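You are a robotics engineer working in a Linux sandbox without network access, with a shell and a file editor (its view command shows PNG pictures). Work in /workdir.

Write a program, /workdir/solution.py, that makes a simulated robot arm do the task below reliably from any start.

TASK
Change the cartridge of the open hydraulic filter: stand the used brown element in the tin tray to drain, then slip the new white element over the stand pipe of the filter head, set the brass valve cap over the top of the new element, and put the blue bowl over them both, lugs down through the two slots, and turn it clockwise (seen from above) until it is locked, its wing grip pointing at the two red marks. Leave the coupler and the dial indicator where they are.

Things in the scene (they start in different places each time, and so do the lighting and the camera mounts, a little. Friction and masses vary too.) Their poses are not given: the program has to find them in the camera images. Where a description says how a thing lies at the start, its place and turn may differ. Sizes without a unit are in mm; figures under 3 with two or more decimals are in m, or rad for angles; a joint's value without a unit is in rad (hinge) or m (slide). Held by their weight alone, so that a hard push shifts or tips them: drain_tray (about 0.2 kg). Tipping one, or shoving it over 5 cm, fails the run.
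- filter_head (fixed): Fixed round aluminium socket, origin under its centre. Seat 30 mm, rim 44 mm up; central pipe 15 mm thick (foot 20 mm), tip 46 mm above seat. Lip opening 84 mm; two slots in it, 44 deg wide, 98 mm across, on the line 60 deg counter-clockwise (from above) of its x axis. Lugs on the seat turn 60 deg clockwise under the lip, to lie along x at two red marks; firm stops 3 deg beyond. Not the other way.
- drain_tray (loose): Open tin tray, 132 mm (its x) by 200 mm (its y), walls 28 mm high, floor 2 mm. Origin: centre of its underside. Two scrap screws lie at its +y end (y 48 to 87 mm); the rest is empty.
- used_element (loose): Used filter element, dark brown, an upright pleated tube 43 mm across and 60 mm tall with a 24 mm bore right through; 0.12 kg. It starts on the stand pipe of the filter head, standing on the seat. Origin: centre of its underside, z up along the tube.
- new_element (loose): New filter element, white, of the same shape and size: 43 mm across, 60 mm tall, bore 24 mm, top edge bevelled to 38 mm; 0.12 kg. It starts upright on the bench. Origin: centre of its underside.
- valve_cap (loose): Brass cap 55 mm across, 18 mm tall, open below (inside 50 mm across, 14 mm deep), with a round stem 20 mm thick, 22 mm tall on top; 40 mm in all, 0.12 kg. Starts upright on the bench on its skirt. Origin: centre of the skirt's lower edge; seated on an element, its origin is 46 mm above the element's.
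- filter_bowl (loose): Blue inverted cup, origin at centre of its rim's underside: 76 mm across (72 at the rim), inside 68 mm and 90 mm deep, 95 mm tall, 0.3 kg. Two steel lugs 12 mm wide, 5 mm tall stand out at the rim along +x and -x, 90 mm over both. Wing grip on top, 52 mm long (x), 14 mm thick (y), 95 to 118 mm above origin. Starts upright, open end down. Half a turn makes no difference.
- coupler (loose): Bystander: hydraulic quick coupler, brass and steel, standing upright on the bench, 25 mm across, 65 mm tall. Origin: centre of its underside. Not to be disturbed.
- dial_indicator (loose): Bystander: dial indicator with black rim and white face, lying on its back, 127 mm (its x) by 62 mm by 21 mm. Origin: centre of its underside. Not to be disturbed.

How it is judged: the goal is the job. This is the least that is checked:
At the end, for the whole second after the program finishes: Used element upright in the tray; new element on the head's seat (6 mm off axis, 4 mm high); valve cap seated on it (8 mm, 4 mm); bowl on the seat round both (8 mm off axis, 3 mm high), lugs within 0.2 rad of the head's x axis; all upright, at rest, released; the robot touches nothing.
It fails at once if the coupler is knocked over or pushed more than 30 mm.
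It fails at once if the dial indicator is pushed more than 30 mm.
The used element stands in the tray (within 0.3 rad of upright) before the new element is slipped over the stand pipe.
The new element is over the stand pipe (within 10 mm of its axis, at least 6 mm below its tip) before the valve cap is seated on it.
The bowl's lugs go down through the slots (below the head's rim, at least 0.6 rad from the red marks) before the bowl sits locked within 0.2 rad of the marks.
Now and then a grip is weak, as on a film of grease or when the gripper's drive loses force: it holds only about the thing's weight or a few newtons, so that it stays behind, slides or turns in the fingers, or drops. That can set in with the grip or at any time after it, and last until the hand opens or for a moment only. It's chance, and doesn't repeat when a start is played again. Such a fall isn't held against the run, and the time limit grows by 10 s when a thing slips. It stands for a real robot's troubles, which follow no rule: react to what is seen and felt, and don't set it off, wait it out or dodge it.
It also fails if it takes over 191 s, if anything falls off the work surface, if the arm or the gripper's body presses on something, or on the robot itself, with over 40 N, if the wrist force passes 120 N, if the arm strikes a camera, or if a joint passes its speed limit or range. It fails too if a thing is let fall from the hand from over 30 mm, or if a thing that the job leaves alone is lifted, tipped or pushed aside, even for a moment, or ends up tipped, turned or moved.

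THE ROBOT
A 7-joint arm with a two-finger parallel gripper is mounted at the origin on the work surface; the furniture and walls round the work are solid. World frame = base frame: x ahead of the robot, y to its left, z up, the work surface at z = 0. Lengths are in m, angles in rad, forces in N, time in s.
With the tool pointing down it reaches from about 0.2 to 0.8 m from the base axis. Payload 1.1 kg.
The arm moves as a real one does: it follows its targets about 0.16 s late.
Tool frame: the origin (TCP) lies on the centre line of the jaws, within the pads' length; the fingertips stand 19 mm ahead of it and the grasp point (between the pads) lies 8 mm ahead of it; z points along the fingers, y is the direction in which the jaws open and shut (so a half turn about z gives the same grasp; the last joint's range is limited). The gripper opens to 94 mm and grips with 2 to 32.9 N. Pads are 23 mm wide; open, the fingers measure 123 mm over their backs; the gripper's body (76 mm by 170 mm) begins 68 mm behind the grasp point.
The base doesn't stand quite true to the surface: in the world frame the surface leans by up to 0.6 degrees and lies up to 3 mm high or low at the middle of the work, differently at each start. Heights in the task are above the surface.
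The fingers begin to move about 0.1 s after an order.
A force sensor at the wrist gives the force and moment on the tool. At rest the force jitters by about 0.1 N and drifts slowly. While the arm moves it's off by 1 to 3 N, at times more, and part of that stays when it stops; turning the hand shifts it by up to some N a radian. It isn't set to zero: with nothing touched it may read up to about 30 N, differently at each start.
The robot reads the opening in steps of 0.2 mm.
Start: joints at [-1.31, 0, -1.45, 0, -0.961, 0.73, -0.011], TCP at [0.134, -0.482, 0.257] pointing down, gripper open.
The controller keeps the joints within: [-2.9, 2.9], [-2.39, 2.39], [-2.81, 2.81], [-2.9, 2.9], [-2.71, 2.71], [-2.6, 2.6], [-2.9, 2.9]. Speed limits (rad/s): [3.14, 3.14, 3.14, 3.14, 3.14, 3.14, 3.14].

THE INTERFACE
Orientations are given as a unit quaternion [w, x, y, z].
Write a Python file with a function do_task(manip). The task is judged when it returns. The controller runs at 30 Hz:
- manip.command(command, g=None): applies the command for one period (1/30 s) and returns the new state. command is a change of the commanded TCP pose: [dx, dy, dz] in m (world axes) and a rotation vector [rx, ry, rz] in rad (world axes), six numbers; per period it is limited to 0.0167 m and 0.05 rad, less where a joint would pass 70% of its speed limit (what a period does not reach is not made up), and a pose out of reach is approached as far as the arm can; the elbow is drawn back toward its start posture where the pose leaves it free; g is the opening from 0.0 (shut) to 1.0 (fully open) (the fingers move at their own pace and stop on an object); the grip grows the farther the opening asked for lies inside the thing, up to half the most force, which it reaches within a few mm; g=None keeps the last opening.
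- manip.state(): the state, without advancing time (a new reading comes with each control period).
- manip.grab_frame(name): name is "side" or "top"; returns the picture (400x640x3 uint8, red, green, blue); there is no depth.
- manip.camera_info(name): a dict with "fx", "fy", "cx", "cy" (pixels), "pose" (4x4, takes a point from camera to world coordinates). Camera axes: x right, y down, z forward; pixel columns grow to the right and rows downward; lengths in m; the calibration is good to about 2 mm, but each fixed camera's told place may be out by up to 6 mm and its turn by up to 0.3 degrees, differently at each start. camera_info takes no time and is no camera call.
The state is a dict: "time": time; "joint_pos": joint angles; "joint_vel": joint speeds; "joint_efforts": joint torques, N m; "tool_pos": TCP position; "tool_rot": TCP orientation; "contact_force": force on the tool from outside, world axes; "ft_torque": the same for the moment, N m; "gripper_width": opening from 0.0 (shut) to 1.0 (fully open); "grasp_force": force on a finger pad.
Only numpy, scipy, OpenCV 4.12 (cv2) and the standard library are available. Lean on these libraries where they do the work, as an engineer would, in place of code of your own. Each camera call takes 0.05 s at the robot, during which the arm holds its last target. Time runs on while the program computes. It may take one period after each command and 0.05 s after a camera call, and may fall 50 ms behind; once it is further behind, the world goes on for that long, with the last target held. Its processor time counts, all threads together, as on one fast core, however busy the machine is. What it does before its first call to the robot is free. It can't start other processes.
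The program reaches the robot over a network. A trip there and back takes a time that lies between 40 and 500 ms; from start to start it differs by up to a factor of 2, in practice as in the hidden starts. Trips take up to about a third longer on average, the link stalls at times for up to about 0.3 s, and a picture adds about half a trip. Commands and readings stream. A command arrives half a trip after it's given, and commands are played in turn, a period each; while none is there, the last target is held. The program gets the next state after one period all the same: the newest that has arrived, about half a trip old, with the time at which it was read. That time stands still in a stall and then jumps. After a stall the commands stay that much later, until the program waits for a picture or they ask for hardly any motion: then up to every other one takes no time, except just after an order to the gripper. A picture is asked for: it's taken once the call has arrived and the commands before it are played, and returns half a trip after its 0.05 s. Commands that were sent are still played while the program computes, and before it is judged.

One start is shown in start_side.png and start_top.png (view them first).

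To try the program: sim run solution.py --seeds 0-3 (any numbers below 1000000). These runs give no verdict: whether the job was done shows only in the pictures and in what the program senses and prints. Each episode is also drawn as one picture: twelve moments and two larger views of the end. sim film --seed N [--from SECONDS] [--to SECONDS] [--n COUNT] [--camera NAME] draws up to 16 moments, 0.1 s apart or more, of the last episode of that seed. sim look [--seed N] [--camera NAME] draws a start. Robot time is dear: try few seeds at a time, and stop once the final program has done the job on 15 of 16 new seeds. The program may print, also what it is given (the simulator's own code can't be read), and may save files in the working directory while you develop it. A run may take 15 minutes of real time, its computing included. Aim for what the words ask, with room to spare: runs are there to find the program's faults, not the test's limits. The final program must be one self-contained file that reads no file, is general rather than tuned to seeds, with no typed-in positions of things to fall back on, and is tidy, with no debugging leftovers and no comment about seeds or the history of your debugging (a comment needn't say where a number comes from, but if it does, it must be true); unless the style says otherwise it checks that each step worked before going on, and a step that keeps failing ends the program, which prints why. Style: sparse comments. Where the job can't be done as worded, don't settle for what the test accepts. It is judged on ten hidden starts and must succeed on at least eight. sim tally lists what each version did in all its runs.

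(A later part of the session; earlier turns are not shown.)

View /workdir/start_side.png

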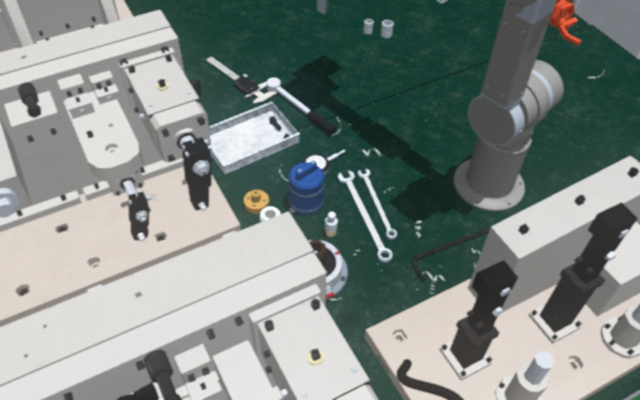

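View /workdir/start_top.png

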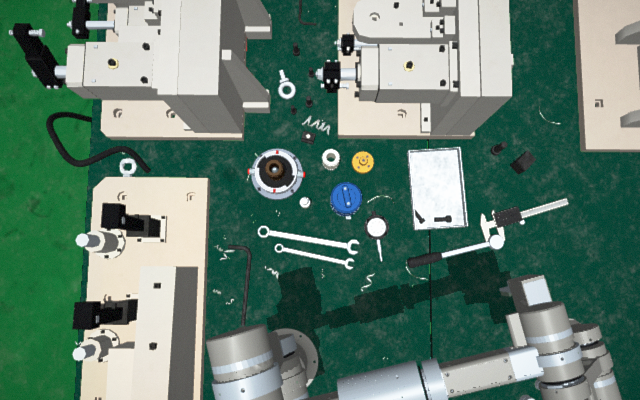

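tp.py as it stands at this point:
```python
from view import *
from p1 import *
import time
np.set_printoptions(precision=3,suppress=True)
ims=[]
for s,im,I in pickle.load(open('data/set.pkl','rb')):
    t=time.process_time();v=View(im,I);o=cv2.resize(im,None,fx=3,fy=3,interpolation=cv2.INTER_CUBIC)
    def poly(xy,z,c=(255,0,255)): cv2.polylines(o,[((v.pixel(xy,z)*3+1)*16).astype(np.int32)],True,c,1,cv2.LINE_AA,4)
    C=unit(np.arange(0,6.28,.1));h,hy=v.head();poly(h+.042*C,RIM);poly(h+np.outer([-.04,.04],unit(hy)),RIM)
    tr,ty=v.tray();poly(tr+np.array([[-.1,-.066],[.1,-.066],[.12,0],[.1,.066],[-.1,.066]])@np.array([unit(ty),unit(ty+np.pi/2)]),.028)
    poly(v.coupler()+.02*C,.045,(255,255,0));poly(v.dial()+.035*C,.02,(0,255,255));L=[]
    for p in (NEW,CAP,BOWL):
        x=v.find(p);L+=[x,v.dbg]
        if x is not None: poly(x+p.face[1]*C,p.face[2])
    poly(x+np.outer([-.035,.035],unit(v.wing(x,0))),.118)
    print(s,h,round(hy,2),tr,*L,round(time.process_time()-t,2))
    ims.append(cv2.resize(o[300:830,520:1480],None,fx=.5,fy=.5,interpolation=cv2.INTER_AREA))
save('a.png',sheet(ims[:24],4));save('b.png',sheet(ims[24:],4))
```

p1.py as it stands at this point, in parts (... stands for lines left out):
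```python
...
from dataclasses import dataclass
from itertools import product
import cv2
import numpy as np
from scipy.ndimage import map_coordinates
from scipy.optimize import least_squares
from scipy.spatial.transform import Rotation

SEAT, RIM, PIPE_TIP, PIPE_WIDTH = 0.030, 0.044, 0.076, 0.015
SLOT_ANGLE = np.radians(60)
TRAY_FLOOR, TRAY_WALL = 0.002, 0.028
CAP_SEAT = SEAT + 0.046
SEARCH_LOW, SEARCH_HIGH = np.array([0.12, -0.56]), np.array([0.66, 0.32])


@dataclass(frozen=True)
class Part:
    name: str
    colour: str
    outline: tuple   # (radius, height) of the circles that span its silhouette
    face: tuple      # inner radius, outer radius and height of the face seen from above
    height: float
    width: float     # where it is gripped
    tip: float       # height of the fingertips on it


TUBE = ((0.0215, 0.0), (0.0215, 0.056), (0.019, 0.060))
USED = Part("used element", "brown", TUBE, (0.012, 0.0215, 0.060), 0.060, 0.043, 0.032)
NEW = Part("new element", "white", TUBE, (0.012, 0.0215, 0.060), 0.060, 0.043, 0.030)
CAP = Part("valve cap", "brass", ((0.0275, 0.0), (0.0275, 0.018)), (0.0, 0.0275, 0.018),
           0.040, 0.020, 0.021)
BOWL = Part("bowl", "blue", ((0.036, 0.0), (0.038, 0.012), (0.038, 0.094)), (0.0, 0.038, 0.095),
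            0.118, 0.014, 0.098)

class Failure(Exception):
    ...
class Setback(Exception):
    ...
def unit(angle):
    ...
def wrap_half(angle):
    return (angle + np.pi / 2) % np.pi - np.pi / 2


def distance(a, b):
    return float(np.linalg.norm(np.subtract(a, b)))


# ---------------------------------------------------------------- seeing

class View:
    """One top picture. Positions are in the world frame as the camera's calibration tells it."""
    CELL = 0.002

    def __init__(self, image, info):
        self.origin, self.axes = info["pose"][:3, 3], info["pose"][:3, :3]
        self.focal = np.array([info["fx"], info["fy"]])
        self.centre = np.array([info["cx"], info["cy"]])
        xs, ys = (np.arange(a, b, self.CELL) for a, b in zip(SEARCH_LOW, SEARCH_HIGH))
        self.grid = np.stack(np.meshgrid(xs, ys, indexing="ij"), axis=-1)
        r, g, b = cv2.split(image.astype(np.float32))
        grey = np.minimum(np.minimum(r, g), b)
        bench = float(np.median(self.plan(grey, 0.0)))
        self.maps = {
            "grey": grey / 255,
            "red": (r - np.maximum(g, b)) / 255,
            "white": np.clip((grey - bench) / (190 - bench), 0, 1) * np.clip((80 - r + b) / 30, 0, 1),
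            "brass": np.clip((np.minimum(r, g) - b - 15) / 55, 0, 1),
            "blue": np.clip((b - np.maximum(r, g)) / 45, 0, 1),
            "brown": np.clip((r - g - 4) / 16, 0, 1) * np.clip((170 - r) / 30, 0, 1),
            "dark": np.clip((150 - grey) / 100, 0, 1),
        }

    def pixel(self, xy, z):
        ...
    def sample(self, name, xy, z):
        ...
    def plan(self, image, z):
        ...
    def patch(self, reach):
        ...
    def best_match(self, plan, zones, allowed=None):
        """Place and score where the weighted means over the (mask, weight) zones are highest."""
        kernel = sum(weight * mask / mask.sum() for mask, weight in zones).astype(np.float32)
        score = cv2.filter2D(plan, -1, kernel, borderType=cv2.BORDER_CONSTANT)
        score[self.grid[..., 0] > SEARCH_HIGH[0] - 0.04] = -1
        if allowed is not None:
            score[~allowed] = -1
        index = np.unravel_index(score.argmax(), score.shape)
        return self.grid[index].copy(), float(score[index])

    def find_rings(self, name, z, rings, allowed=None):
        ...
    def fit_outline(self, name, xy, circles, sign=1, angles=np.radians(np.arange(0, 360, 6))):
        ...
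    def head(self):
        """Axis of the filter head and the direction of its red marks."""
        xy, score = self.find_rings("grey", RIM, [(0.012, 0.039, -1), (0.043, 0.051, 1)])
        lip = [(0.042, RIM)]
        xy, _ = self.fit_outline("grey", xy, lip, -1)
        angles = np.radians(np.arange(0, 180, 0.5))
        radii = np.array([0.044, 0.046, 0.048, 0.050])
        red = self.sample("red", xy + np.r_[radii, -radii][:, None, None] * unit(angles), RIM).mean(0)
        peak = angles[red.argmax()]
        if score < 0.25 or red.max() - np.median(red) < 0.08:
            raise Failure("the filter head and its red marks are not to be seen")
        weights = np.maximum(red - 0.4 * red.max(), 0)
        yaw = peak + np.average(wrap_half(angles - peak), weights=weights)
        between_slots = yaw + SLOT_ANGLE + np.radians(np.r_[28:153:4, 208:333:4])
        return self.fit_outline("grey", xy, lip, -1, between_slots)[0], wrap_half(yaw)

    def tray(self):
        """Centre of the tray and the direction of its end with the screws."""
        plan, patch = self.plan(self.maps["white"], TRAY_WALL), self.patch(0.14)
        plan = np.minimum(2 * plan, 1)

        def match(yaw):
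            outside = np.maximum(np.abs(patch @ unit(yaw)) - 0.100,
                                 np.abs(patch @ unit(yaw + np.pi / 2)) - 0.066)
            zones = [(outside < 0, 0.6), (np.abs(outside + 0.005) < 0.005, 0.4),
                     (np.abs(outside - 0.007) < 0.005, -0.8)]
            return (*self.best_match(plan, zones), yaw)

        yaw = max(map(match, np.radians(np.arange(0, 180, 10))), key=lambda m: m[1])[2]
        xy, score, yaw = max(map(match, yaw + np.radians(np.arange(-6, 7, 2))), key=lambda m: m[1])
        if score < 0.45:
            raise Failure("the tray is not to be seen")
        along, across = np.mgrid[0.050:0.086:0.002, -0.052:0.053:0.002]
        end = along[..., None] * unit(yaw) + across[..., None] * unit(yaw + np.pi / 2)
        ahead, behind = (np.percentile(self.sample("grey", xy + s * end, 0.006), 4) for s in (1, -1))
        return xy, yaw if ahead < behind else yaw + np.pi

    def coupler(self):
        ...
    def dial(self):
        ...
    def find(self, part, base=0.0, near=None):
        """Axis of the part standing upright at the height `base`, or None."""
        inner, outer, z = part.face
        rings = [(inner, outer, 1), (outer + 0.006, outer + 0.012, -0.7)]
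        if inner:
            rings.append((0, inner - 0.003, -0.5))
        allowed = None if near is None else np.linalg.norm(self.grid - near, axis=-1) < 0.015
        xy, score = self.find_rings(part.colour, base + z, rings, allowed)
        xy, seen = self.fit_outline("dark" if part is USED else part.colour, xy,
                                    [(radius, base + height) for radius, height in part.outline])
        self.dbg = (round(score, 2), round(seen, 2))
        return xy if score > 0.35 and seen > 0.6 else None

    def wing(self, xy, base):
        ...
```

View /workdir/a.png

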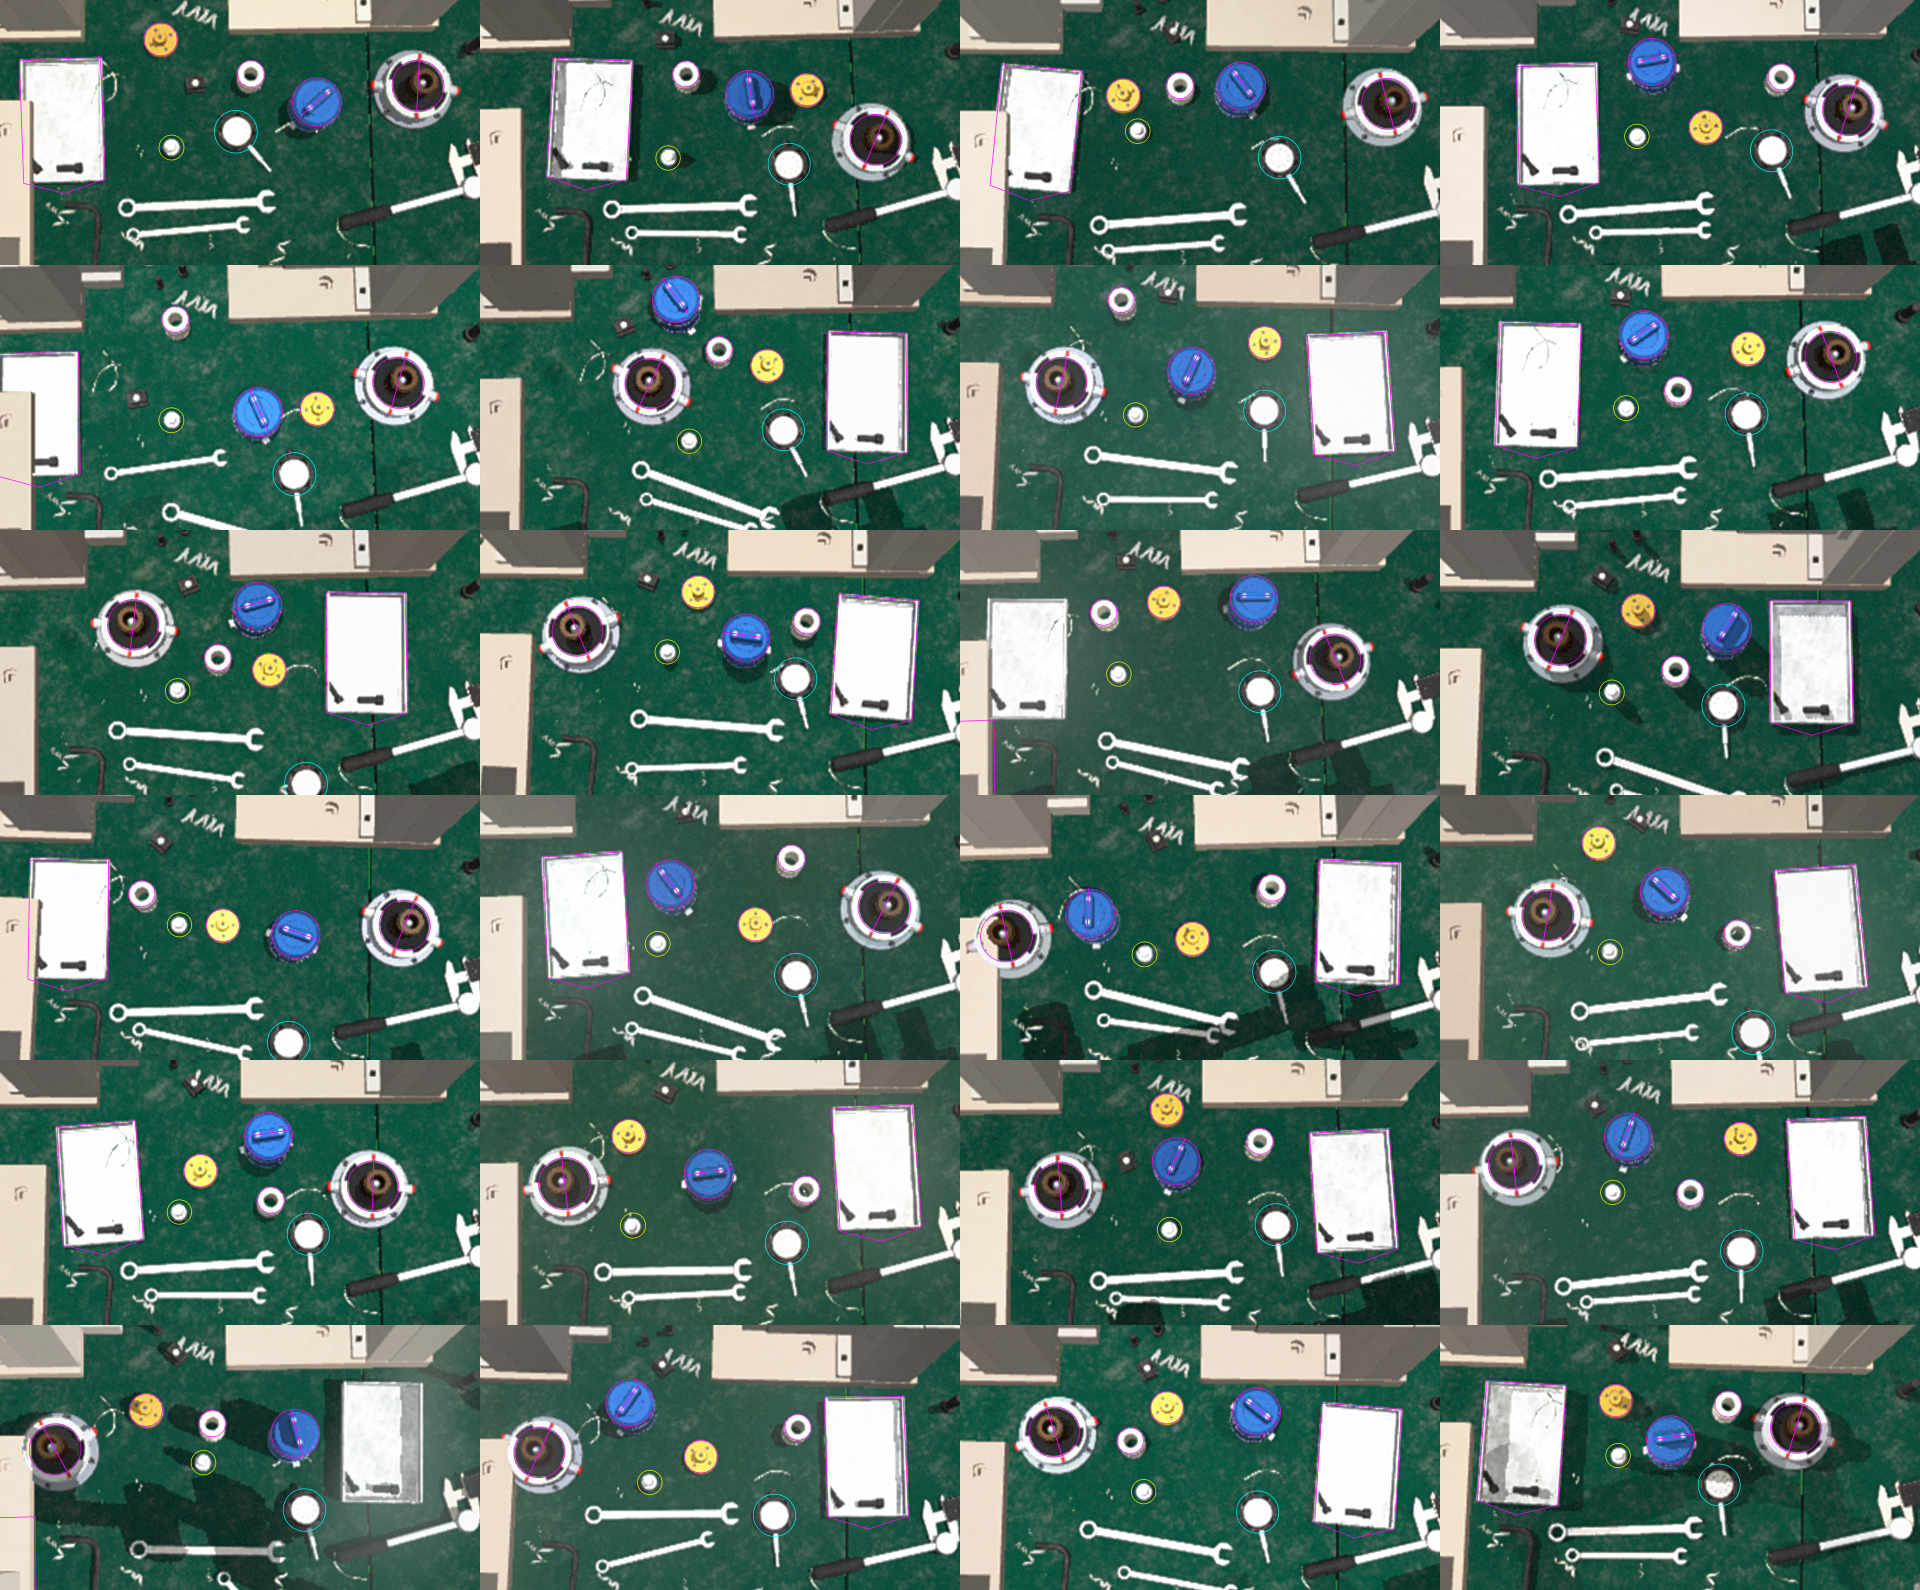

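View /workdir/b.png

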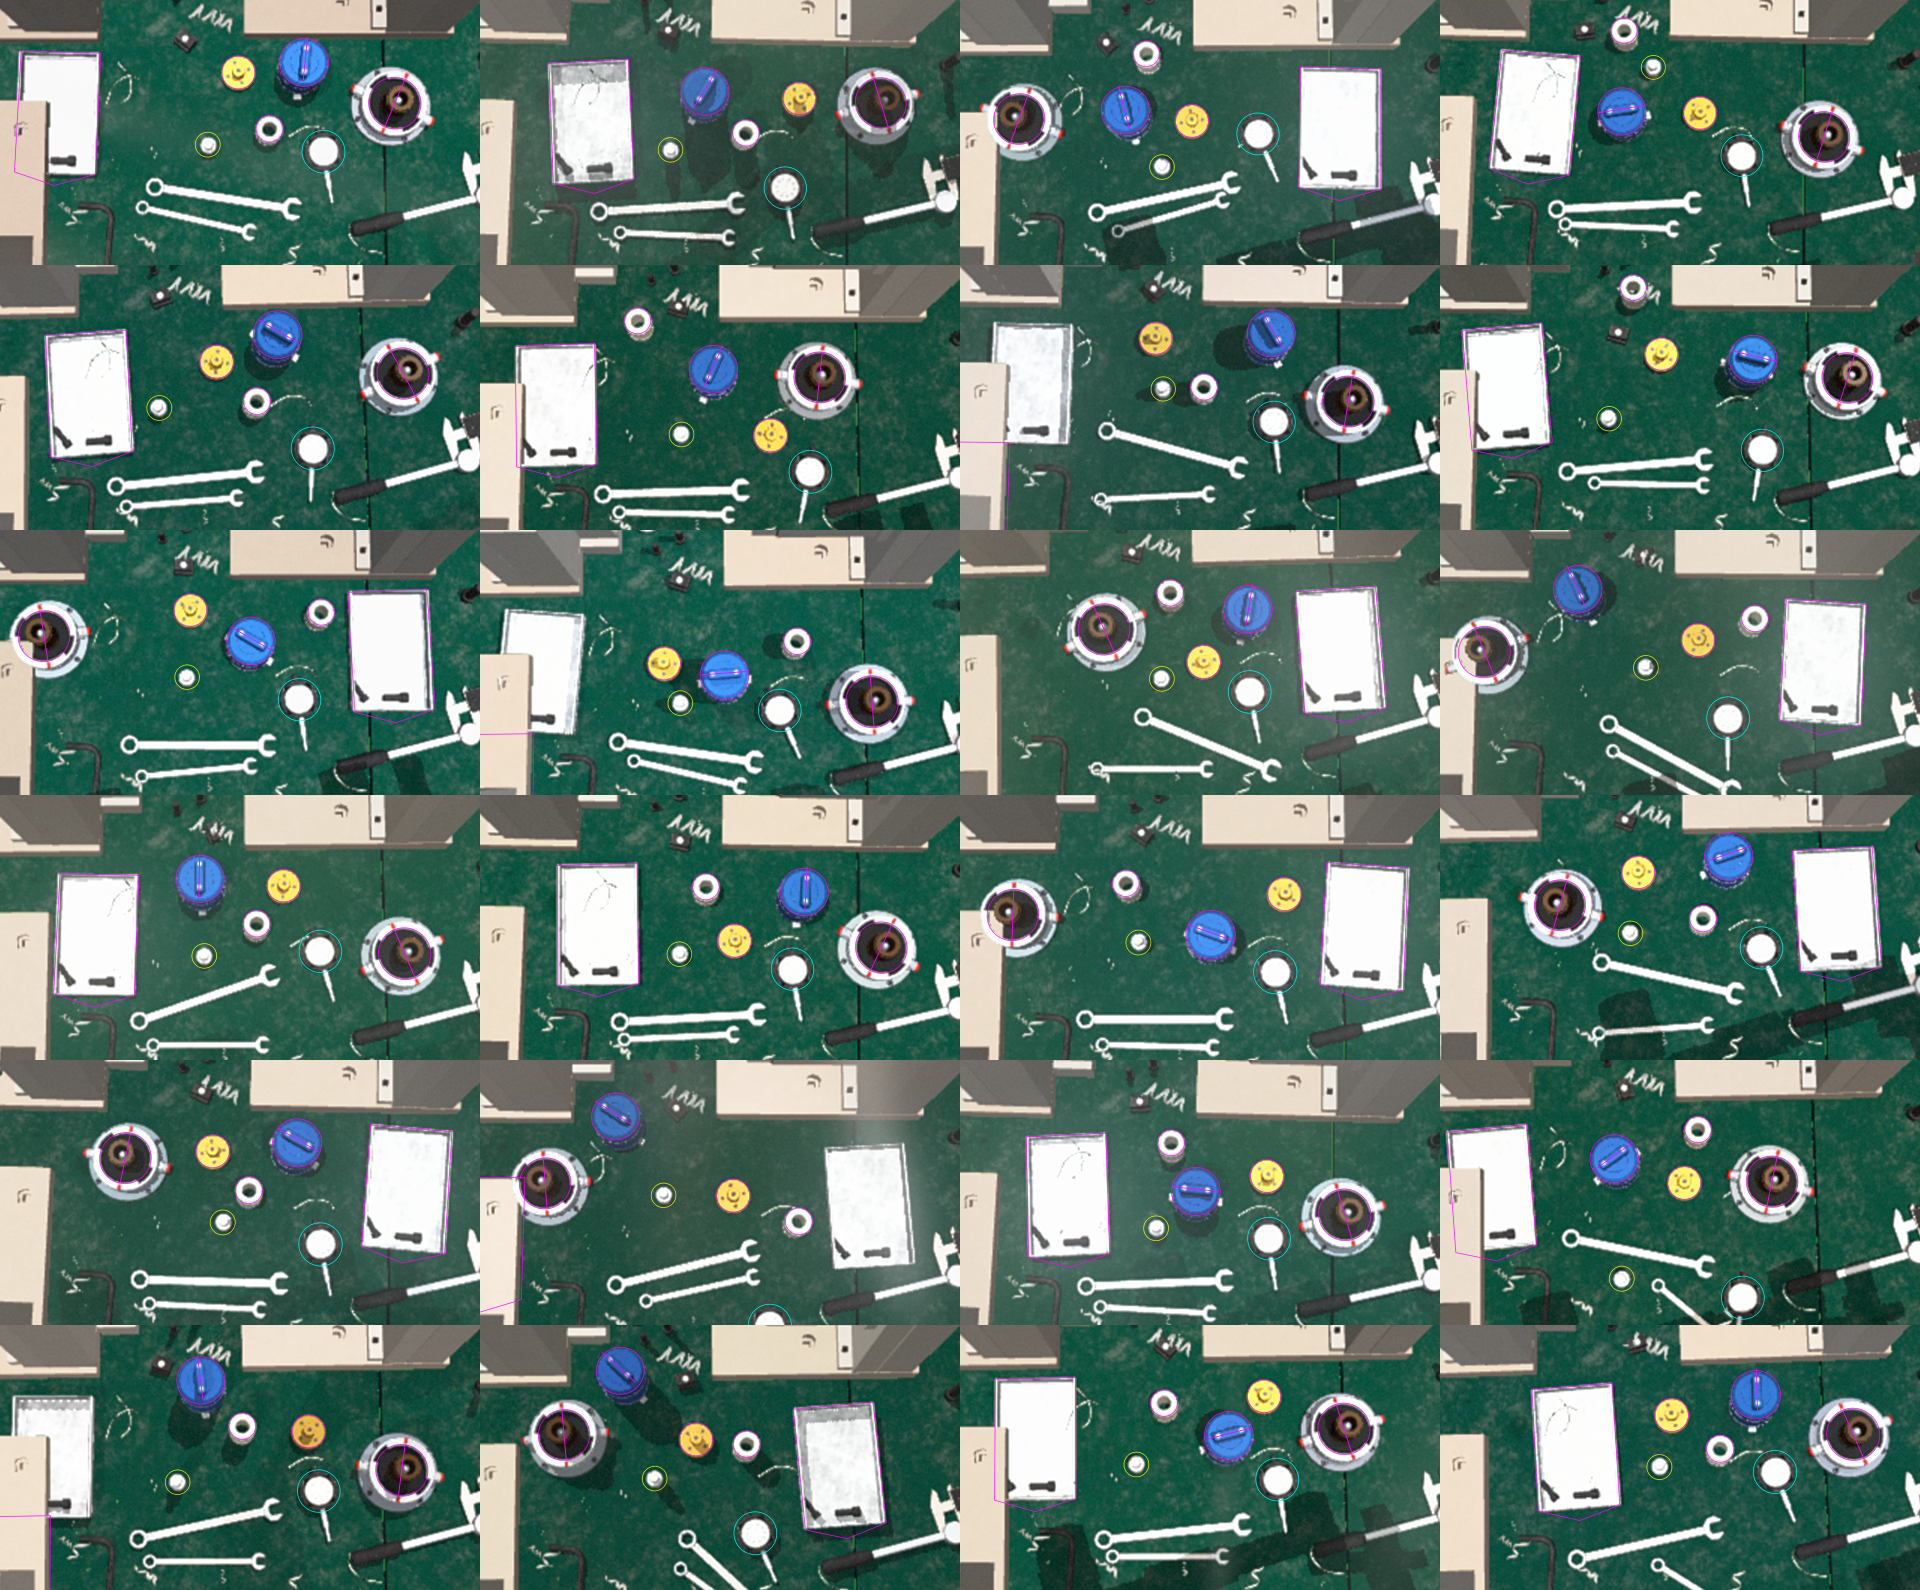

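```bash
cd /workdir; python3 - <<'E'
s=open('p1.py').read()
s=s.replace('''np.array([0.66, 0.32])
''','''np.array([0.66, 0.32])

# Keep-out boxes round the fixtures that border the work: x from, y from, x to, y to, height.
FURNITURE = np.array([
    [0.557, -0.465, 1.0, -0.355, 0.355], [0.578, -0.355, 1.0, -0.160, 0.340],
    [0.600, -0.160, 1.0, -0.080, 0.330], [0.555, -0.470, 1.0, -0.125, 0.032],
    [0.557, 0.110, 1.0, 0.500, 0.360], [0.620, 0.045, 1.0, 0.110, 0.300],
    [0.545, 0.110, 1.0, 0.500, 0.032], [-0.300, 0.197, 0.450, 0.500, 0.032],
    [-0.300, 0.210, 0.232, 0.500, 0.240], [-0.300, 0.295, 0.360, 0.500, 0.300]])
''')
s=s.replace('''        plan = np.minimum(2 * plan, 1)
''','''        plan = np.where(self.on_bench, np.minimum(2 * plan, 1), np.float32(0.4))
''')
s=s.replace('''        r, g, b = cv2''','''        self.on_bench = furniture_gaps(self.grid).min(-1) > 0.005
        r, g, b = cv2''')
s=s.replace('''        score[self.grid[..., 0] > SEARCH_HIGH[0] - 0.04] = -1
''','''        score[self.grid[..., 0] > SEARCH_HIGH[0] - 0.04] = -1
''')
s=s.replace('allowed = None if near is None else','allowed = self.on_bench if near is None else')
s=s.replace('''

# ---------------------------------------------------------------- seeing''','''

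def furniture_gaps(xy):
    """Level distance from each point to each keep-out box, negative inside."""
    x, y = xy[..., 0, None], xy[..., 1, None]
    return np.maximum(np.maximum(FURNITURE[:, 0] - x, x - FURNITURE[:, 2]),
                      np.maximum(FURNITURE[:, 1] - y, y - FURNITURE[:, 3]))


# ---------------------------------------------------------------- seeing''')
s=s.replace('''        xy, seen = self.fit_outline("dark" if part is USED else part.colour, xy,
                                    [(radius, base + height) for radius, height in part.outline])
''','''        circles = [(radius, base + height) for radius, height in part.outline]
        contrasts = ("dark", "red", "brown") if part is USED else (part.colour,)
        for name in contrasts:
            axis, seen = self.fit_outline(name, xy, circles)
            self.dbg = (round(score, 2), round(seen, 2))  # DBG
            if score > 0.35 and seen > 0.6:
                return axis
        return None
''').replace('''        self.dbg = (round(score, 2), round(seen, 2))
        return xy if score > 0.35 and seen > 0.6 else None
''','').replace('"red": (r - np.maximum(g, b)) / 255','"red": (r - g) / 128').replace('np.median(red) < 0.08','np.median(red) < 0.16')
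s=s.replace("0.043, 0.032)","0.043, 0.035)")
s+='''

# ---------------------------------------------------------------- moving
# A pose is (x, y, z, yaw, tilt): the grasp point, the heading of the tool's x axis, and the
# lean about the jaw axis.

RATE = 30
MAX_OPENING = 0.094
GRASP_AHEAD, TIP_AHEAD, PAD_HALF, FINGER = 0.008, 0.011, 0.0115, 0.0145
YAW_RANGE = 2.55
CONTACT_FORCE = 5.0


def orientation(yaw, tilt):
    yaw, tilt = np.broadcast_arrays(yaw, tilt)
    return Rotation.from_euler("ZYX", np.stack([yaw, tilt, np.full(yaw.shape, np.pi)], axis=-1))


def pose_at(xy, tip_height, yaw, tilt=0.0):
    """The pose that has the lowest edge of the fingertips at `tip_height`."""
    return np.r_[xy, tip_height + TIP_AHEAD * np.cos(tilt) + PAD_HALF * abs(np.sin(tilt)), yaw, tilt]


def raised(pose, by):
    return pose + [0, 0, by, 0, 0]


def turned(pose, by):
    return pose + [0, 0, 0, by, 0]


def wrist_can_turn_to(pose):
    return abs(np.pi + np.arctan2(pose[1], pose[0]) - pose[3]) < YAW_RANGE


class Arm:
    def __init__(self, manip):
        self.manip = manip
        self.state = manip.state()
        self.tcp, self.rot = np.array(self.state["tool_pos"]), self.measured_rot()
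        x_axis = self.rot.apply([1, 0, 0])
        self.pose = np.r_[self.point(), np.arctan2(x_axis[1], x_axis[0]) % (2 * np.pi), 0.0]
        self.opening = MAX_OPENING
        self.trip = 0.3
        self.load = None

    def measured_rot(self):
        return Rotation.from_quat(np.roll(self.state["tool_rot"], -1))

    def point(self):
        return self.state["tool_pos"] + self.measured_rot().apply([0, 0, GRASP_AHEAD])

    def width(self):
        return self.state["gripper_width"] * MAX_OPENING

    def picture(self, frames=1):
        images = [self.manip.grab_frame("top") for _ in range(frames)]
        self.state = self.manip.state()
        return np.mean(images, axis=0)

    def first_picture(self, frames=3):
        """A picture with less noise; how long it takes tells the delay of the link."""
        began = self.state["time"]
        image = self.picture(frames)
        self.trip = np.clip(((self.state["time"] - began) / frames - 0.05) / 1.5, 0.15, 0.6)
        return image

    def step(self, pose=None):
        if pose is not None:
            self.pose = np.array(pose, float)
        rot = orientation(*self.pose[3:])
        tcp = self.pose[:3] - rot.apply([0, 0, GRASP_AHEAD])
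        change = np.r_[tcp - self.tcp, (rot * self.rot.inv()).as_rotvec()]
        self.state = self.manip.command(change, self.opening / MAX_OPENING)
        self.tcp, self.rot = tcp, rot
        if self.load and self.width() < 0.6 * self.load.width:
            part, self.load = self.load, None
            raise Setback(f"the {part.name} slipped out of the fingers")

    def wait(self, seconds):
        """Holds still for that long by the robot's clock too; returns the mean wrist force."""
        until, forces = self.state["time"] + seconds, []
        while self.state["time"] < until or len(forces) < seconds * RATE:
            self.step()
            forces.append(self.state["contact_force"])
        return np.mean(forces, axis=0)

    def settle(self):
        self.wait(self.trip + 0.2)
        for _ in range(RATE):
            if np.abs(self.state["joint_vel"]).max() < 0.015:
                break
            self.step()

    def follow(self, path, speed=0.3, accel=0.7):
        """Runs through the poses of `path` with a smooth start and stop."""
        path = np.vstack([self.pose, path])
        legs = np.diff(path, axis=0)
        metres, radians = np.linalg.norm(legs[:, :3], axis=1), np.linalg.norm(legs[:, 3:], axis=1)
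        clock = np.r_[0, np.cumsum(np.maximum(metres / speed, radians / 1.35) + 1e-9)]
        ramp = min(speed / accel, np.sqrt(clock[-1] * speed / accel))
        times = np.arange(0.5 / RATE, max(clock[-1] + ramp, 0.15), 1 / RATE)
        pace = np.sin(np.pi / 2 * np.minimum(np.minimum(times, times[::-1]) / ramp, 1)) ** 2
        for t in np.cumsum(pace) / pace.sum() * clock[-1]:
            self.step([np.interp(t, clock, column) for column in path.T])

    def set_jaws(self, opening):
        travel = abs(self.width() - opening)
        self.opening = opening
        self.wait(self.trip + 0.25 + travel / 0.2)

    def grip(self, part):
        self.set_jaws(max(part.width - 0.025, 0.0))
        self.wait(0.1)
        print(f"  {self.state['time']:.1f} grip {self.width()*1e3:.1f} {self.state['grasp_force']:.1f}", self.pose.round(3))  # DBG
        if abs(self.width() - part.width) > 0.005:
            raise Setback(f"the fingers stopped at {1000 * self.width():.0f} mm on the {part.name}")
        self.load = part

    def release(self, opening):
        self.load = None
        self.set_jaws(opening)

    def touch_down(self, lowest, slow_below=np.inf):
        """Lowers until something bears; returns the grasp point's height there, or None."""
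        self.settle()
        rest = self.wait(0.15)[2]
        pressed, deadline = [], np.inf
        while self.state["time"] < deadline:
            speed = np.interp(self.pose[2] - slow_below, [0, 0.004], [0.007, 0.02])
            self.step(raised(self.pose, max(-speed / RATE, lowest - self.pose[2])))
            if self.pose[2] < lowest + 1e-6:
                deadline = min(deadline, self.state["time"] + self.trip + 0.45)
            bears = self.state["contact_force"][2] - rest > CONTACT_FORCE
            pressed = pressed + [self.point()[2]] if bears else []
            if len(set(pressed)) == 2:
                self.follow(raised(self.pose, pressed[0] - self.pose[2]))
                return pressed[0]
        return None

    def feel_offset(self, width, play):
        """Closes gently on a fixed round thing and centres the jaws on it."""
        self.settle()
        rest, wide = self.wait(0.15), self.opening
        axis = unit(self.pose[3] + np.pi / 2)
        middles = []
        while len(middles) < 3:
            self.opening = max(self.opening - 0.022 / RATE, width - 0.006)
            read_at = self.state["time"]
            self.step()
            if self.state["time"] == read_at:
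                continue
            push = (self.state["contact_force"] - rest)[:2] @ axis
            middle = (self.point() - self.pose[:3])[:2] @ axis
            if abs(push) > 2.0:
                middles.append(middle + np.sign(push) * (max(self.width() - width, 0) / 2 + play))
            elif self.state["grasp_force"] > 1.0 and self.width() < width + 0.001:
                middles.append(middle)
            elif self.width() < width - 0.004:
                raise Setback("felt nothing between the fingers")
            else:
                middles = []
        print(f"  {self.state['time']:.1f} feel", (np.array(middles)*1e3).round(1), round(push,1), round(self.width()*1e3,1))  # DBG
        self.opening = wide if wide < width + 0.03 else width + 0.03
        self.wait(0.2)
        self.follow(self.pose + np.r_[np.median(middles) * axis, 0, 0, 0])


class Room:
    """Keeps the hand, the wrist and the load clear of the furniture and of the things."""
    BODY = [(x, y, z) for x in (-0.03, 0.03) for y in np.linspace(-0.085, 0.085, 7) for z in (-0.068,)]
    BODY += [(0, -0.085, -0.068), (0, 0.085, -0.068), (-0.06, -0.02, -0.075), (-0.06, 0.02, -0.075)]
    MOTOR_BEHIND, MOTOR_RADIUS, MOTOR_SPAN = 0.283, 0.03, (0.02, -0.025, -0.065, -0.107)

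    def __init__(self):
        self.things = {}

    def put(self, name, xy, *tiers):
        """Enters a thing as upright cylinders, each given as (radius, height of its top)."""
        self.things[name] = [(*xy, *tier) for tier in tiers]

    def put_part(self, part, xy, base):
        radius, shoulder = part.face[1:]
        self.put(part.name, xy, (radius, base + shoulder), (0.7 * radius, base + part.height))

    def cylinders(self, ignore):
        return np.array([c for name, tiers in self.things.items() if name not in ignore for c in tiers])

    def clearance(self, poses, opening, ignore=(), load=None):
        """The narrowest gap at each pose."""
        poses = np.atleast_2d(poses)
        back = opening / 2 + FINGER
        hand = self.BODY + list(product((-PAD_HALF, PAD_HALF), (-back, 0, back), (TIP_AHEAD,)))
        rot = orientation(poses[:, 3], poses[:, 4]).as_matrix()
        parts = [np.einsum("nij,pj->npi", rot, np.array(hand))]
        heading = np.arctan2(poses[:, 1], poses[:, 0])
        for side in self.MOTOR_SPAN:
            edge = np.c_[self.MOTOR_RADIUS * unit(heading) + side * unit(heading + np.pi / 2),
                         np.full(len(poses), -self.MOTOR_RADIUS)]
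            parts.append((edge - self.MOTOR_BEHIND * rot[:, :, 2])[:, None])
        if load:
            rim = np.c_[(load.face[1] + 0.007) * unit(np.arange(8) * np.pi / 4),
                        np.full(8, -load.tip - TIP_AHEAD)]
            parts.append(np.broadcast_to(rim, (len(poses), 8, 3)))
        points = poses[:, None, :3] + np.concatenate(parts, axis=1)
        x, y, radius, top = self.cylinders(ignore).T
        level = np.hypot(points[..., 0, None] - x, points[..., 1, None] - y) - radius
        level = np.concatenate([level, furniture_gaps(points)], axis=-1)
        return np.maximum(level, points[..., 2, None] - np.r_[top, FURNITURE[:, 4]]).min(axis=(1, 2))

    def best(self, options, opening, ignore, yaw_now):
        """The roomiest of the options, each a list of poses; little lean and turn are preferred."""
        options = np.array([o for o in options if all(map(wrist_can_turn_to, o))])
        gaps = self.clearance(options.reshape(-1, 5), opening, ignore).reshape(len(options), -1)
        turn = np.abs(np.diff(options[..., 3], prepend=yaw_now)).sum(1)
        gaps = np.minimum(gaps, 0.022)
        merit = gaps.min(1) + gaps.mean(1) - 0.03 * np.abs(options[..., 4]).max(1) - 0.002 * turn
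        choice = merit.argmax()
        print("  gaps", (gaps[choice]*1e3).round(), options[choice][:, 3:].round(2).tolist())  # DBG
        if gaps[choice].min() < -0.01:
            raise Failure("there is no room for the hand")
        return options[choice]

    def route(self, start, goal, opening, load):
        """A path up, across and down; it bows aside where that is roomier or spares the things."""
        u = np.linspace(0, 1, 21)[:, None]
        ends = self.clearance([raised(start, 0.03), goal], opening, load=load).min()
        x, y, radius, _ = self.cylinders(("head", "stack")).T
        span = distance(start[:2], goal[:2])
        best_cost, best_path = np.inf, None
        for lift, bow in product((0, 0.025, 0.05, 0.08, 0.11), (0, -0.04, 0.04, 0.08, 0.13, 0.19)):
            path = start + u * (goal - start)
            path[:, 3:] = start[3:] + u * u * (3 - 2 * u) * (goal - start)[3:]
            path[:, 0] -= bow * (1 - np.abs(2 * u[:, 0] - 1) ** 3)
            path[:, 2] = max(start[2], goal[2]) + lift
            if bow and np.linalg.norm(path[:, :2], axis=1).min() < 0.25:
                continue
            gap = self.clearance(path, opening, load=load)
            cost = np.hypot(span, 2 * bow) + 2 * lift + 200 * max(min(ends, 0.018) - gap.min(), 0)
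            cost += 40 * np.maximum(0.018 - gap, 0).mean()
            if load:
                below = np.hypot(path[:, :1] - x, path[:, 1:2] - y) - radius - load.face[1]
                cost += 4 * lift + 1.5 * np.clip(1 - below.min(1) / 0.025, 0, 1).mean()
            if cost < best_cost:
                best_cost, best_path = cost, path
        return best_path


# ---------------------------------------------------------------- the job

YAWS = np.radians(np.arange(-30, 375, 15))
TILTS = (0.0, -0.12, 0.12, -0.25, 0.25)
SPARE = 0.022       # how much wider than a thing the jaws are opened
HOVER = 0.022
ATTEMPTS = 4
LOOKOUT = np.array([0.21, -0.22])


class Job:
    def __init__(self, manip):
        self.arm, self.room = Arm(manip), Room()
        self.camera = manip.camera_info("top")
        self.view = View(self.arm.first_picture(), self.camera)
        self.head_seen, self.head_yaw = self.view.head()
        self.head = self.head_seen.copy()
        self.stretch = 1 + 0j
        self.level, self.slope = 0.0, np.zeros(2)
        self.bystanders = {"coupler": (self.view.coupler(), (0.017, 0.068)),
                           "dial": (self.view.dial(), (0.036, 0.024))}
        self.tray_seen, self.tray_yaw = self.view.tray()
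        self.loose = [NEW, CAP, BOWL]
        self.stack = (0.0215, SEAT + USED.height)
        for part in self.loose:
            if self.view.find(part) is None:
                raise Failure(f"the {part.name} is not to be seen")
        self.survey()

    def world(self, seen):
        offset = complex(*(seen - self.head_seen)) * self.stretch
        return self.head + [offset.real, offset.imag]

    def seen(self, xy):
        offset = complex(*(xy - self.head)) / self.stretch
        return self.head_seen + [offset.real, offset.imag]

    def surface(self, xy):
        return self.level + self.slope @ (xy - self.head)

    def in_tray(self, seen):
        along, across = unit(self.tray_yaw + np.array([0, np.pi / 2])) @ (seen - self.tray_seen)
        return abs(along) < 0.09 and abs(across) < 0.056

    def locate(self, part):
        """Axis and base height of a part that stands on the bench or in the tray, or None."""
        seen = self.view.find(part)
        if seen is None:
            return None
        xy = self.world(seen)
        return xy, self.surface(xy) + TRAY_FLOOR * self.in_tray(seen)

    def on_head(self, part, base):
        seen = self.view.find(part, base, near=self.head_seen)
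        print("  on_head", part.name, self.view.dbg, None if seen is None else ((seen-self.head_seen)*1e3).round(1))  # DBG
        return seen if seen is not None and distance(seen, self.head_seen) < 0.009 else None

    def survey(self):
        self.room.put("head", self.head, (0.054, RIM), (0.07, 0.03))
        self.room.put("stack", self.head, self.stack)
        for name, (seen, tier) in self.bystanders.items():
            self.room.put(name, self.world(seen), tier)
        for part in self.loose:
            if place := self.locate(part):
                self.room.put_part(part, *place)

    def travel(self, goal):
        arm = self.arm
        path = self.room.route(arm.pose, goal, max(arm.opening, arm.width()), arm.load)
        speed, accel = (0.2, 0.5) if arm.load else (0.33, 0.9)
        for leg in (path[:1], path, [goal]):
            if np.abs(leg - arm.pose).max() > 1e-4:
                arm.follow(leg, speed, accel)

    def look(self):
        """Takes the arm out of the camera's way and looks at the work again."""
        self.travel(np.r_[LOOKOUT, max(self.arm.pose[2], 0.14), np.clip(self.arm.pose[3], 1.2, 4.2), 0])
        self.view = View(self.arm.picture(), self.camera)
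        self.survey()

    def choose(self, options, opening, *ignore):
        return self.room.best(options, opening, ignore, self.arm.pose[3])

    def reach(self, pose, opening, top):
        """Brings the open fingers down round a thing whose top is at `top`."""
        self.arm.opening = opening
        self.travel(pose_at(pose[:2], top + HOVER, *pose[3:]))
        self.arm.follow(pose, 0.1)

    def withdraw(self, top):
        clear = pose_at(self.arm.pose[:2], top + HOVER, *self.arm.pose[3:])
        if clear[2] > self.arm.pose[2]:
            self.arm.follow(clear, 0.15)

    def pick(self, part, pose, base):
        self.reach(pose, part.width + SPARE, base + part.height)
        self.arm.wait(0.2)
        self.arm.grip(part)
        self.room.things.pop(part.name, None)

    def crosswise(self, spots, tip_height, opening, *ignore):
        """Two poses a quarter turn apart at one of the spots, with room to turn between them."""
        options = [[pose_at(xy, tip_height, yaw + side * k * np.pi / 6) for k in range(4)]
                   for xy, yaw, side in product(spots, YAWS, (-1, 1))]
        return self.choose(options, opening, *ignore)[[0, -1]]

    def feel_axis(self, width, play, second_yaw):
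        arm, wide = self.arm, self.arm.opening
        arm.feel_offset(width, play)
        arm.opening = wide
        arm.follow(turned(arm.pose, second_yaw - arm.pose[3]))
        arm.feel_offset(width, play)
        self.head = arm.pose[:2].copy()
        print("  head offset", ((self.head-self.head_seen)*1e3).round(1))  # DBG
        self.survey()

    def persist(self, aim, attempt, done):
        """Repeats a step, with a new look after each try, until it is seen to be done."""
        for _ in range(ATTEMPTS):
            try:
                attempt()
            except Setback as setback:
                print(f"{self.arm.state['time']:.0f} s: {setback}")
                self.arm.release(min(max(self.arm.width() + SPARE, self.arm.opening), MAX_OPENING))
                self.arm.follow(raised(self.arm.pose, 0.05), 0.15)
            self.look()
            if done():
                print(f"{self.arm.state['time']:.0f} s: {aim}: done")
                return
        raise Failure(f"{aim}: not done after {ATTEMPTS} tries")

    # The used element

    def drain_used(self):
        arm = self.arm
        self.drained = None
        if self.on_head(USED, SEAT) is not None:
            first, second = self.crosswise([self.head], self.level + SEAT + USED.tip, 0.084, "stack", "head")
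            self.reach(first, 0.084, SEAT + USED.height)
            self.feel_axis(USED.width, 0.003, second[3])
            arm.grip(USED)
            base = SEAT
        elif place := self.locate(USED):
            xy, base = place
            options = [[pose_at(xy, base + USED.tip, yaw)] for yaw in YAWS]
            self.pick(USED, self.choose(options, USED.width + SPARE, USED.name)[0], base)
        else:
            raise Failure("the used element is not to be seen standing")
        hang = arm.point()[2] - base
        self.stack = (0.01, PIPE_TIP)
        self.room.put("stack", self.head, self.stack)
        arm.follow(raised(arm.pose, PIPE_TIP - SEAT + HOVER), 0.08)

        along, across = unit(self.tray_yaw + np.array([0, np.pi / 2]))
        spots = [self.world(self.tray_seen + a * along + b * across)
                 for b, a in product((0, -0.014, 0.014, -0.028, 0.028), (-0.01, -0.035))]
        spot = max(spots, key=lambda xy: min(furniture_gaps(xy).min(), 0.05))
        first, second = self.crosswise([spot], TRAY_FLOOR + hang - TIP_AHEAD, USED.width + SPARE)
        self.travel(raised(first, TRAY_WALL + HOVER))
        arm.follow(raised(first, 0.025), 0.1)
        height = arm.touch_down(first[2] - 0.01, first[2] + 0.008)
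        arm.release(USED.width + SPARE)

        # A second squeeze, crosswise to the first, leaves the element on the tool's axis.
        arm.follow(turned(arm.pose, second[3] - first[3]))
        arm.wait(0.2)
        arm.grip(USED)
        xy = arm.point()[:2]
        self.drained = xy, height - first[2] if height and base == SEAT else None
        arm.release(USED.width + SPARE)
        self.room.put_part(USED, xy, TRAY_FLOOR)
        self.withdraw(TRAY_FLOOR + USED.height)

    def used_stands_in_tray(self):
        seen = self.view.find(USED, TRAY_FLOOR)
        print("  used", self.view.dbg)  # DBG
        return seen is not None and self.in_tray(seen)

    def gauge_head(self):
        """Feels the height of the seat and the axis of the bare stand pipe."""
        arm, opening = self.arm, 0.036
        first, second = self.crosswise([self.head], PIPE_TIP - 0.02, opening, "stack", "head")
        self.reach(pose_at(self.head, SEAT + 0.017, first[3]), opening, PIPE_TIP)
        height = arm.touch_down(SEAT + TIP_AHEAD - 0.01, SEAT + TIP_AHEAD + 0.006)
        if height is None or height > SEAT + TIP_AHEAD + 0.009:
            raise Failure("the seat of the filter head is not where it was seen")
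        self.level = height - TIP_AHEAD - SEAT
        arm.follow(raised(first, self.level), 0.1)
        arm.opening = 0.03
        self.feel_axis(PIPE_WIDTH, 0.0, second[3])
        self.withdraw(self.level + PIPE_TIP)

    def calibrate(self):
        """Takes the picture's turn and scale and the bench's slope from the element in the tray."""
        if self.drained:
            xy, rise = self.drained
            line = xy - self.head
            stretch = complex(*line) / complex(*(self.view.find(USED, TRAY_FLOOR) - self.head_seen))
            print("  stretch", np.round(stretch, 4), "level", round(self.level*1e3,1), "rise", rise and round(rise*1e3,1))  # DBG
            if abs(stretch - 1) < 0.025:
                self.stretch = stretch
            if rise is not None and abs(rise) < 0.013 * np.linalg.norm(line):
                self.slope = rise * line / (line @ line)
        self.survey()

    # The parts that go on the head

    def lower_onto_head(self, part, seated, entry):
        """Lowers the load, trying round about where it catches; returns how high it stays."""
        arm = self.arm
        self.travel(raised(seated, self.level + self.stack[1] + HOVER - (seated[2] - TIP_AHEAD - part.tip)))
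        arm.follow(raised(seated, min(entry + 0.012, arm.pose[2] - seated[2])), 0.05)
        for shift in [np.zeros(2), *0.0035 * unit(seated[3] + np.radians([0, 180, 90, 270]))]:
            arm.follow(np.r_[seated[:2] + shift, arm.pose[2:]], 0.05)
            height = arm.touch_down(seated[2] - 0.005, seated[2] + 0.004)
            print(f"  {arm.state['time']:.1f} lower", part.name, height and round((height-seated[2])*1e3,1))  # DBG
            if height is None:
                return -0.005
            if height - seated[2] < 0.007:
                break
            arm.follow(raised(arm.pose, 0.003), 0.05)
        return height - seated[2]

    def feel_base(self, part, xy, base):
        """Touches the top of a part on the head; returns how far above `base` it stands."""
        top = self.level + base + part.height
        opening = 0.024 if part is NEW else 0.0
        pose, = self.choose([[pose_at(xy, top, yaw)] for yaw in YAWS], opening, "stack", part.name)
        self.reach(raised(pose, 0.02), opening, top + 0.005)
        height = self.arm.touch_down(pose[2] - 0.006, pose[2] + 0.016)
        self.arm.follow(raised(pose, 0.035), 0.15)
        if height is None:
            raise Setback(f"felt no {part.name} on the head")
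        print("  feel_base", round((height-pose[2])*1e3,1))  # DBG
        return height - pose[2]

    def fit(self, part, base, entry):
        """Puts a part on the head, its underside at `base`; it engages `entry` above that."""
        arm, opening = self.arm, part.width + SPARE
        if (seen := self.on_head(part, base)) is not None:
            xy = self.world(seen)
            excess = 0.0 if self.seated else self.feel_base(part, xy, base)
            self.seated = abs(excess) < 0.003
            if self.seated:
                if part is BOWL:
                    self.regrip_and_lock(xy, self.view.wing(seen, base))
                return
            seen_base, start = base + excess, self.level + base + excess
            seen = self.view.find(part, seen_base, near=seen)
        else:
            seen, seen_base = self.view.find(part), 0.0
            start = None
        self.seated = False
        if seen is None:
            raise Failure(f"the {part.name} is not to be seen standing")
        xy = self.world(seen)
        start = self.locate(part)[1] if start is None else start

        tip = self.level + base + part.tip
        if part is BOWL:
            halves = np.pi * np.arange(-1, 3) + np.angle(self.stretch)
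            options = [[pose_at(xy, start + part.tip, yaw, tilt)]
                       + [pose_at(self.head, tip, locked + share * SLOT_ANGLE, tilt) for share in (1, 0.5, 0)]
                       for yaw, locked, tilt in product(self.view.wing(seen, seen_base) + halves,
                                                        self.head_yaw + halves, TILTS)]
        else:
            options = [[pose_at(xy, start + part.tip, yaw, tilt), pose_at(self.head, tip, yaw + turn, tilt)]
                       for yaw, turn, tilt in product(YAWS, (0, -0.7, 0.7, -1.4, 1.4), TILTS)]
        poses = self.choose(options, opening, part.name, "stack")
        self.pick(part, poses[0], start)
        arm.follow(raised(arm.pose, 0.02), 0.08)
        excess = self.lower_onto_head(part, poses[1], entry)
        self.seated = abs(excess) < 0.003
        if part is BOWL and self.seated:
            self.lock(poses[-1][3])
        arm.release(opening)
        self.room.put_part(part, self.head, self.level + base)
        self.withdraw(self.level + base + part.height + max(excess, 0))

    def lock(self, yaw):
        self.arm.follow(turned(self.arm.pose, (yaw - self.arm.pose[3]) / 2))
        self.arm.follow(turned(self.arm.pose, yaw - self.arm.pose[3]))
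        self.arm.settle()

    def regrip_and_lock(self, xy, wing):
        left = wrap_half(wing - self.head_yaw)
        options = [[pose_at(xy, self.level + SEAT + BOWL.tip, wing + half - share * left) for share in (0, 0.5, 1)]
                   for half in np.pi * np.arange(-1, 3)]
        poses = self.choose(options, BOWL.width + SPARE, BOWL.name, "stack")
        self.pick(BOWL, poses[0], self.level + SEAT)
        self.lock(poses[-1][3])
        self.arm.release(BOWL.width + SPARE)
        self.room.put_part(BOWL, self.head, self.level + SEAT)
        self.withdraw(self.level + SEAT + BOWL.height)

    def is_fitted(self, part, base):
        seen = self.on_head(part, base)
        if seen is None or not self.seated:
            return False
        if part is BOWL: print("  wing", round(wrap_half(self.view.wing(seen, base) - self.head_yaw), 3))  # DBG
        return part is not BOWL or abs(wrap_half(self.view.wing(seen, base) - self.head_yaw)) < 0.1

    def install(self, part, base, entry):
        self.seated = False
        self.persist(f"fit the {part.name}", lambda: self.fit(part, base, entry),
                     lambda: self.is_fitted(part, base))
        self.loose.remove(part)
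        self.room.things.pop(part.name, None)
        self.stack = (part.face[1], base + part.height)
        self.room.put("stack", self.head, self.stack)

    def run(self):
        self.persist("stand the used element in the tray", self.drain_used, self.used_stands_in_tray)
        self.gauge_head()
        self.calibrate()
        self.install(NEW, SEAT, PIPE_TIP - SEAT)
        self.install(CAP, CAP_SEAT, SEAT + NEW.height - CAP_SEAT)
        self.install(BOWL, SEAT, RIM - SEAT)


def do_task(manip):
    cv2.setNumThreads(1)
    try:
        Job(manip).run()
    except Failure as failure:
        print(f"stopped: {failure}")
'''
open('dev.py','w').write(s)
E
cat > harness.py <<'E'

_do=do_task
def do_task(m):
    import pickle,traceback
    class W:
        log=[];pics=[]
        def state(s): return m.state()
        def camera_info(s,n): return m.camera_info(n)
        def grab_frame(s,n):
            im=m.grab_frame(n);s.pics.append((m.state()['time'],n,im));return im
        def command(s,c,g=None):
            st=m.command(c,HOOK(s,g) if 'HOOK' in globals() else g);s.log.append((c,g,st));return st
    w=W();key='%.5f'%m.camera_info('top')['pose'][0][3];print('KEY',key)
    try: _do(w)
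    except Exception: print(traceback.format_exc()[-700:])
    finally: pickle.dump((w.log,w.pics,m.camera_info('top')),open('data/r_%s.pkl'%key,'wb'))
E
sed -i 's/from p1/from dev/' tp.py; python3 tp.py | cut -c1-45 | paste - - -; cat dev.py harness.py > t.py; time sim run t.py --seeds 0-1
```

```text
0 [ 0.456 -0.421] -0.09 [0.414 0.154] [ 0.478	1 [ 0.384 -0.383] -0.45 [0.434 0.088] [ 0.5  	2 [ 0.468 -0.419] 0.23 [0.428 0.154] [ 0.494 
3 [ 0.433 -0.404] -0.34 [0.418 0.074] [ 0.486	4 [ 0.439 -0.394] -0.33 [0.41 0.19] [ 0.551 -	5 [ 0.435 -0.017] -0.46 [ 0.416 -0.376] [ 0.4
6 [0.419 0.092] -0.17 [ 0.414 -0.388] [ 0.556	7 [ 0.459 -0.396] 0.32 [0.422 0.078] [ 0.407 	8 [0.479 0.036] -0.13 [ 0.424 -0.346] [ 0.418
9 [0.454 0.121] 0.42 [ 0.416 -0.37 ] [ 0.47  	10 [ 0.4   -0.374] 0.34 [0.418 0.134] [0.486 	11 [0.463 0.069] -0.38 [ 0.432 -0.338] [ 0.41
12 [ 0.418 -0.408] -0.39 [0.418 0.148] [0.458	13 [ 0.416 -0.386] -0.5 [0.418 0.096] [ 0.496	14 [0.417 0.182] 0.21 [ 0.424 -0.386] [ 0.479
15 [0.427 0.088] -0.16 [ 0.402 -0.35 ] [ 0.39	16 [ 0.408 -0.341] -0.04 [0.42 0.11] [ 0.385 	17 [0.414 0.122] 0.11 [ 0.43 -0.38] [ 0.393 -
18 [0.419 0.11 ] 0.08 [ 0.408 -0.374] [ 0.487	19 [0.464 0.137] 0.1 [ 0.43  -0.386] [ 0.407 	20 [0.426 0.156] 0.48 [ 0.426 -0.38 ] [ 0.46 
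21 [0.428 0.155] -0.39 [ 0.434 -0.384] [ 0.47	22 [0.466 0.115] 0.33 [ 0.416 -0.388] [ 0.45 	23 [ 0.453 -0.337] -0.28 [0.42  0.114] [ 0.48
24 [ 0.442 -0.367] -0.42 [0.43 0.18] [ 0.4   	25 [ 0.453 -0.404] 0.28 [0.418 0.072] [ 0.398	26 [0.437 0.16 ] -0.34 [ 0.42  -0.366] [ 0.54
27 [ 0.391 -0.383] -0.3 [0.426 0.096] [ 0.56 	28 [ 0.435 -0.414] 0.45 [0.42  0.096] [ 0.395	29 [ 0.456 -0.289] -0.12 [0.416 0.144] [0.549
30 [ 0.391 -0.365] -0.17 [0.418 0.156] [ 0.41	31 [ 0.435 -0.413] -0.33 [0.424 0.148] [ 0.58	32 [0.457 0.179] 0.17 [ 0.432 -0.39 ] [ 0.491
33 [ 0.362 -0.361] 0.04 [0.422 0.18 ] [ 0.46 	34 [0.452 0.021] 0.39 [ 0.408 -0.362] [ 0.505	35 [0.428 0.183] 0.4 [ 0.414 -0.368] [ 0.48  
36 [ 0.374 -0.381] 0.37 [0.414 0.122] [ 0.424	37 [ 0.389 -0.386] -0.44 [0.424 0.078] [ 0.48	38 [0.442 0.18 ] -0.01 [ 0.424 -0.388] [ 0.49
39 [0.435 0.077] -0.27 [ 0.422 -0.376] [ 0.40	40 [0.466 0.074] -0.17 [ 0.426 -0.382] [ 0.41	41 [0.442 0.153] 0.1 [ 0.408 -0.376] [ 0.378 
42 [ 0.393 -0.369] 0.28 [0.418 0.082] [ 0.502	43 [ 0.413 -0.278] -0.24 [0.416 0.18 ] [ 0.49	44 [ 0.382 -0.38 ] -0.17 [0.416 0.188] [ 0.45
45 [0.462 0.117] 0.09 [ 0.406 -0.332] [ 0.439	46 [ 0.434 -0.349] 0.27 [0.428 0.15 ] [ 0.478	47 [ 0.425 -0.396] 0.35 [0.424 0.05 ] [ 0.408
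seed 0: stopped at 191.01 s: out of time (191.01 s, 0.39 s of it while the program computed)
  peaks (forces smoothed over 0.04 s; joint_speed as a share of its limit): {'wrist_N': 1.78, 'joint_speed': 0.19}
  printed:
    KEY 0.25111
      on_head used element (0.74, 0.97) [ 0.6 -1. ]
      gaps [ 8. 22. 22.  8.] [[2.36, 0.0], [2.88, 0.0], [3.4, 0.0], [3.93, 0.0]]
seed 1: stopped at 191.01 s: out of time (191.01 s, 0.39 s of it while the program computed)
  peaks (forces smoothed over 0.04 s; joint_speed as a share of its limit): {'wrist_N': 1.39, 'joint_speed': 0.19}
  printed:
    KEY 0.26186
      on_head used element (0.78, 0.92) [ 0.7 -0.7]
      gaps [19. 22. 22. 19.] [[2.36, 0.0], [2.88, 0.0], [3.4, 0.0], [3.93, 0.0]]
seed 0 drawn, picture: /workdir/pics/film_11_0.png
seed 1 drawn, picture: /workdir/pics/film_11_1.png
2 run

real	3m17.317s
user	0m0.028s
sys	0m0.004s
```

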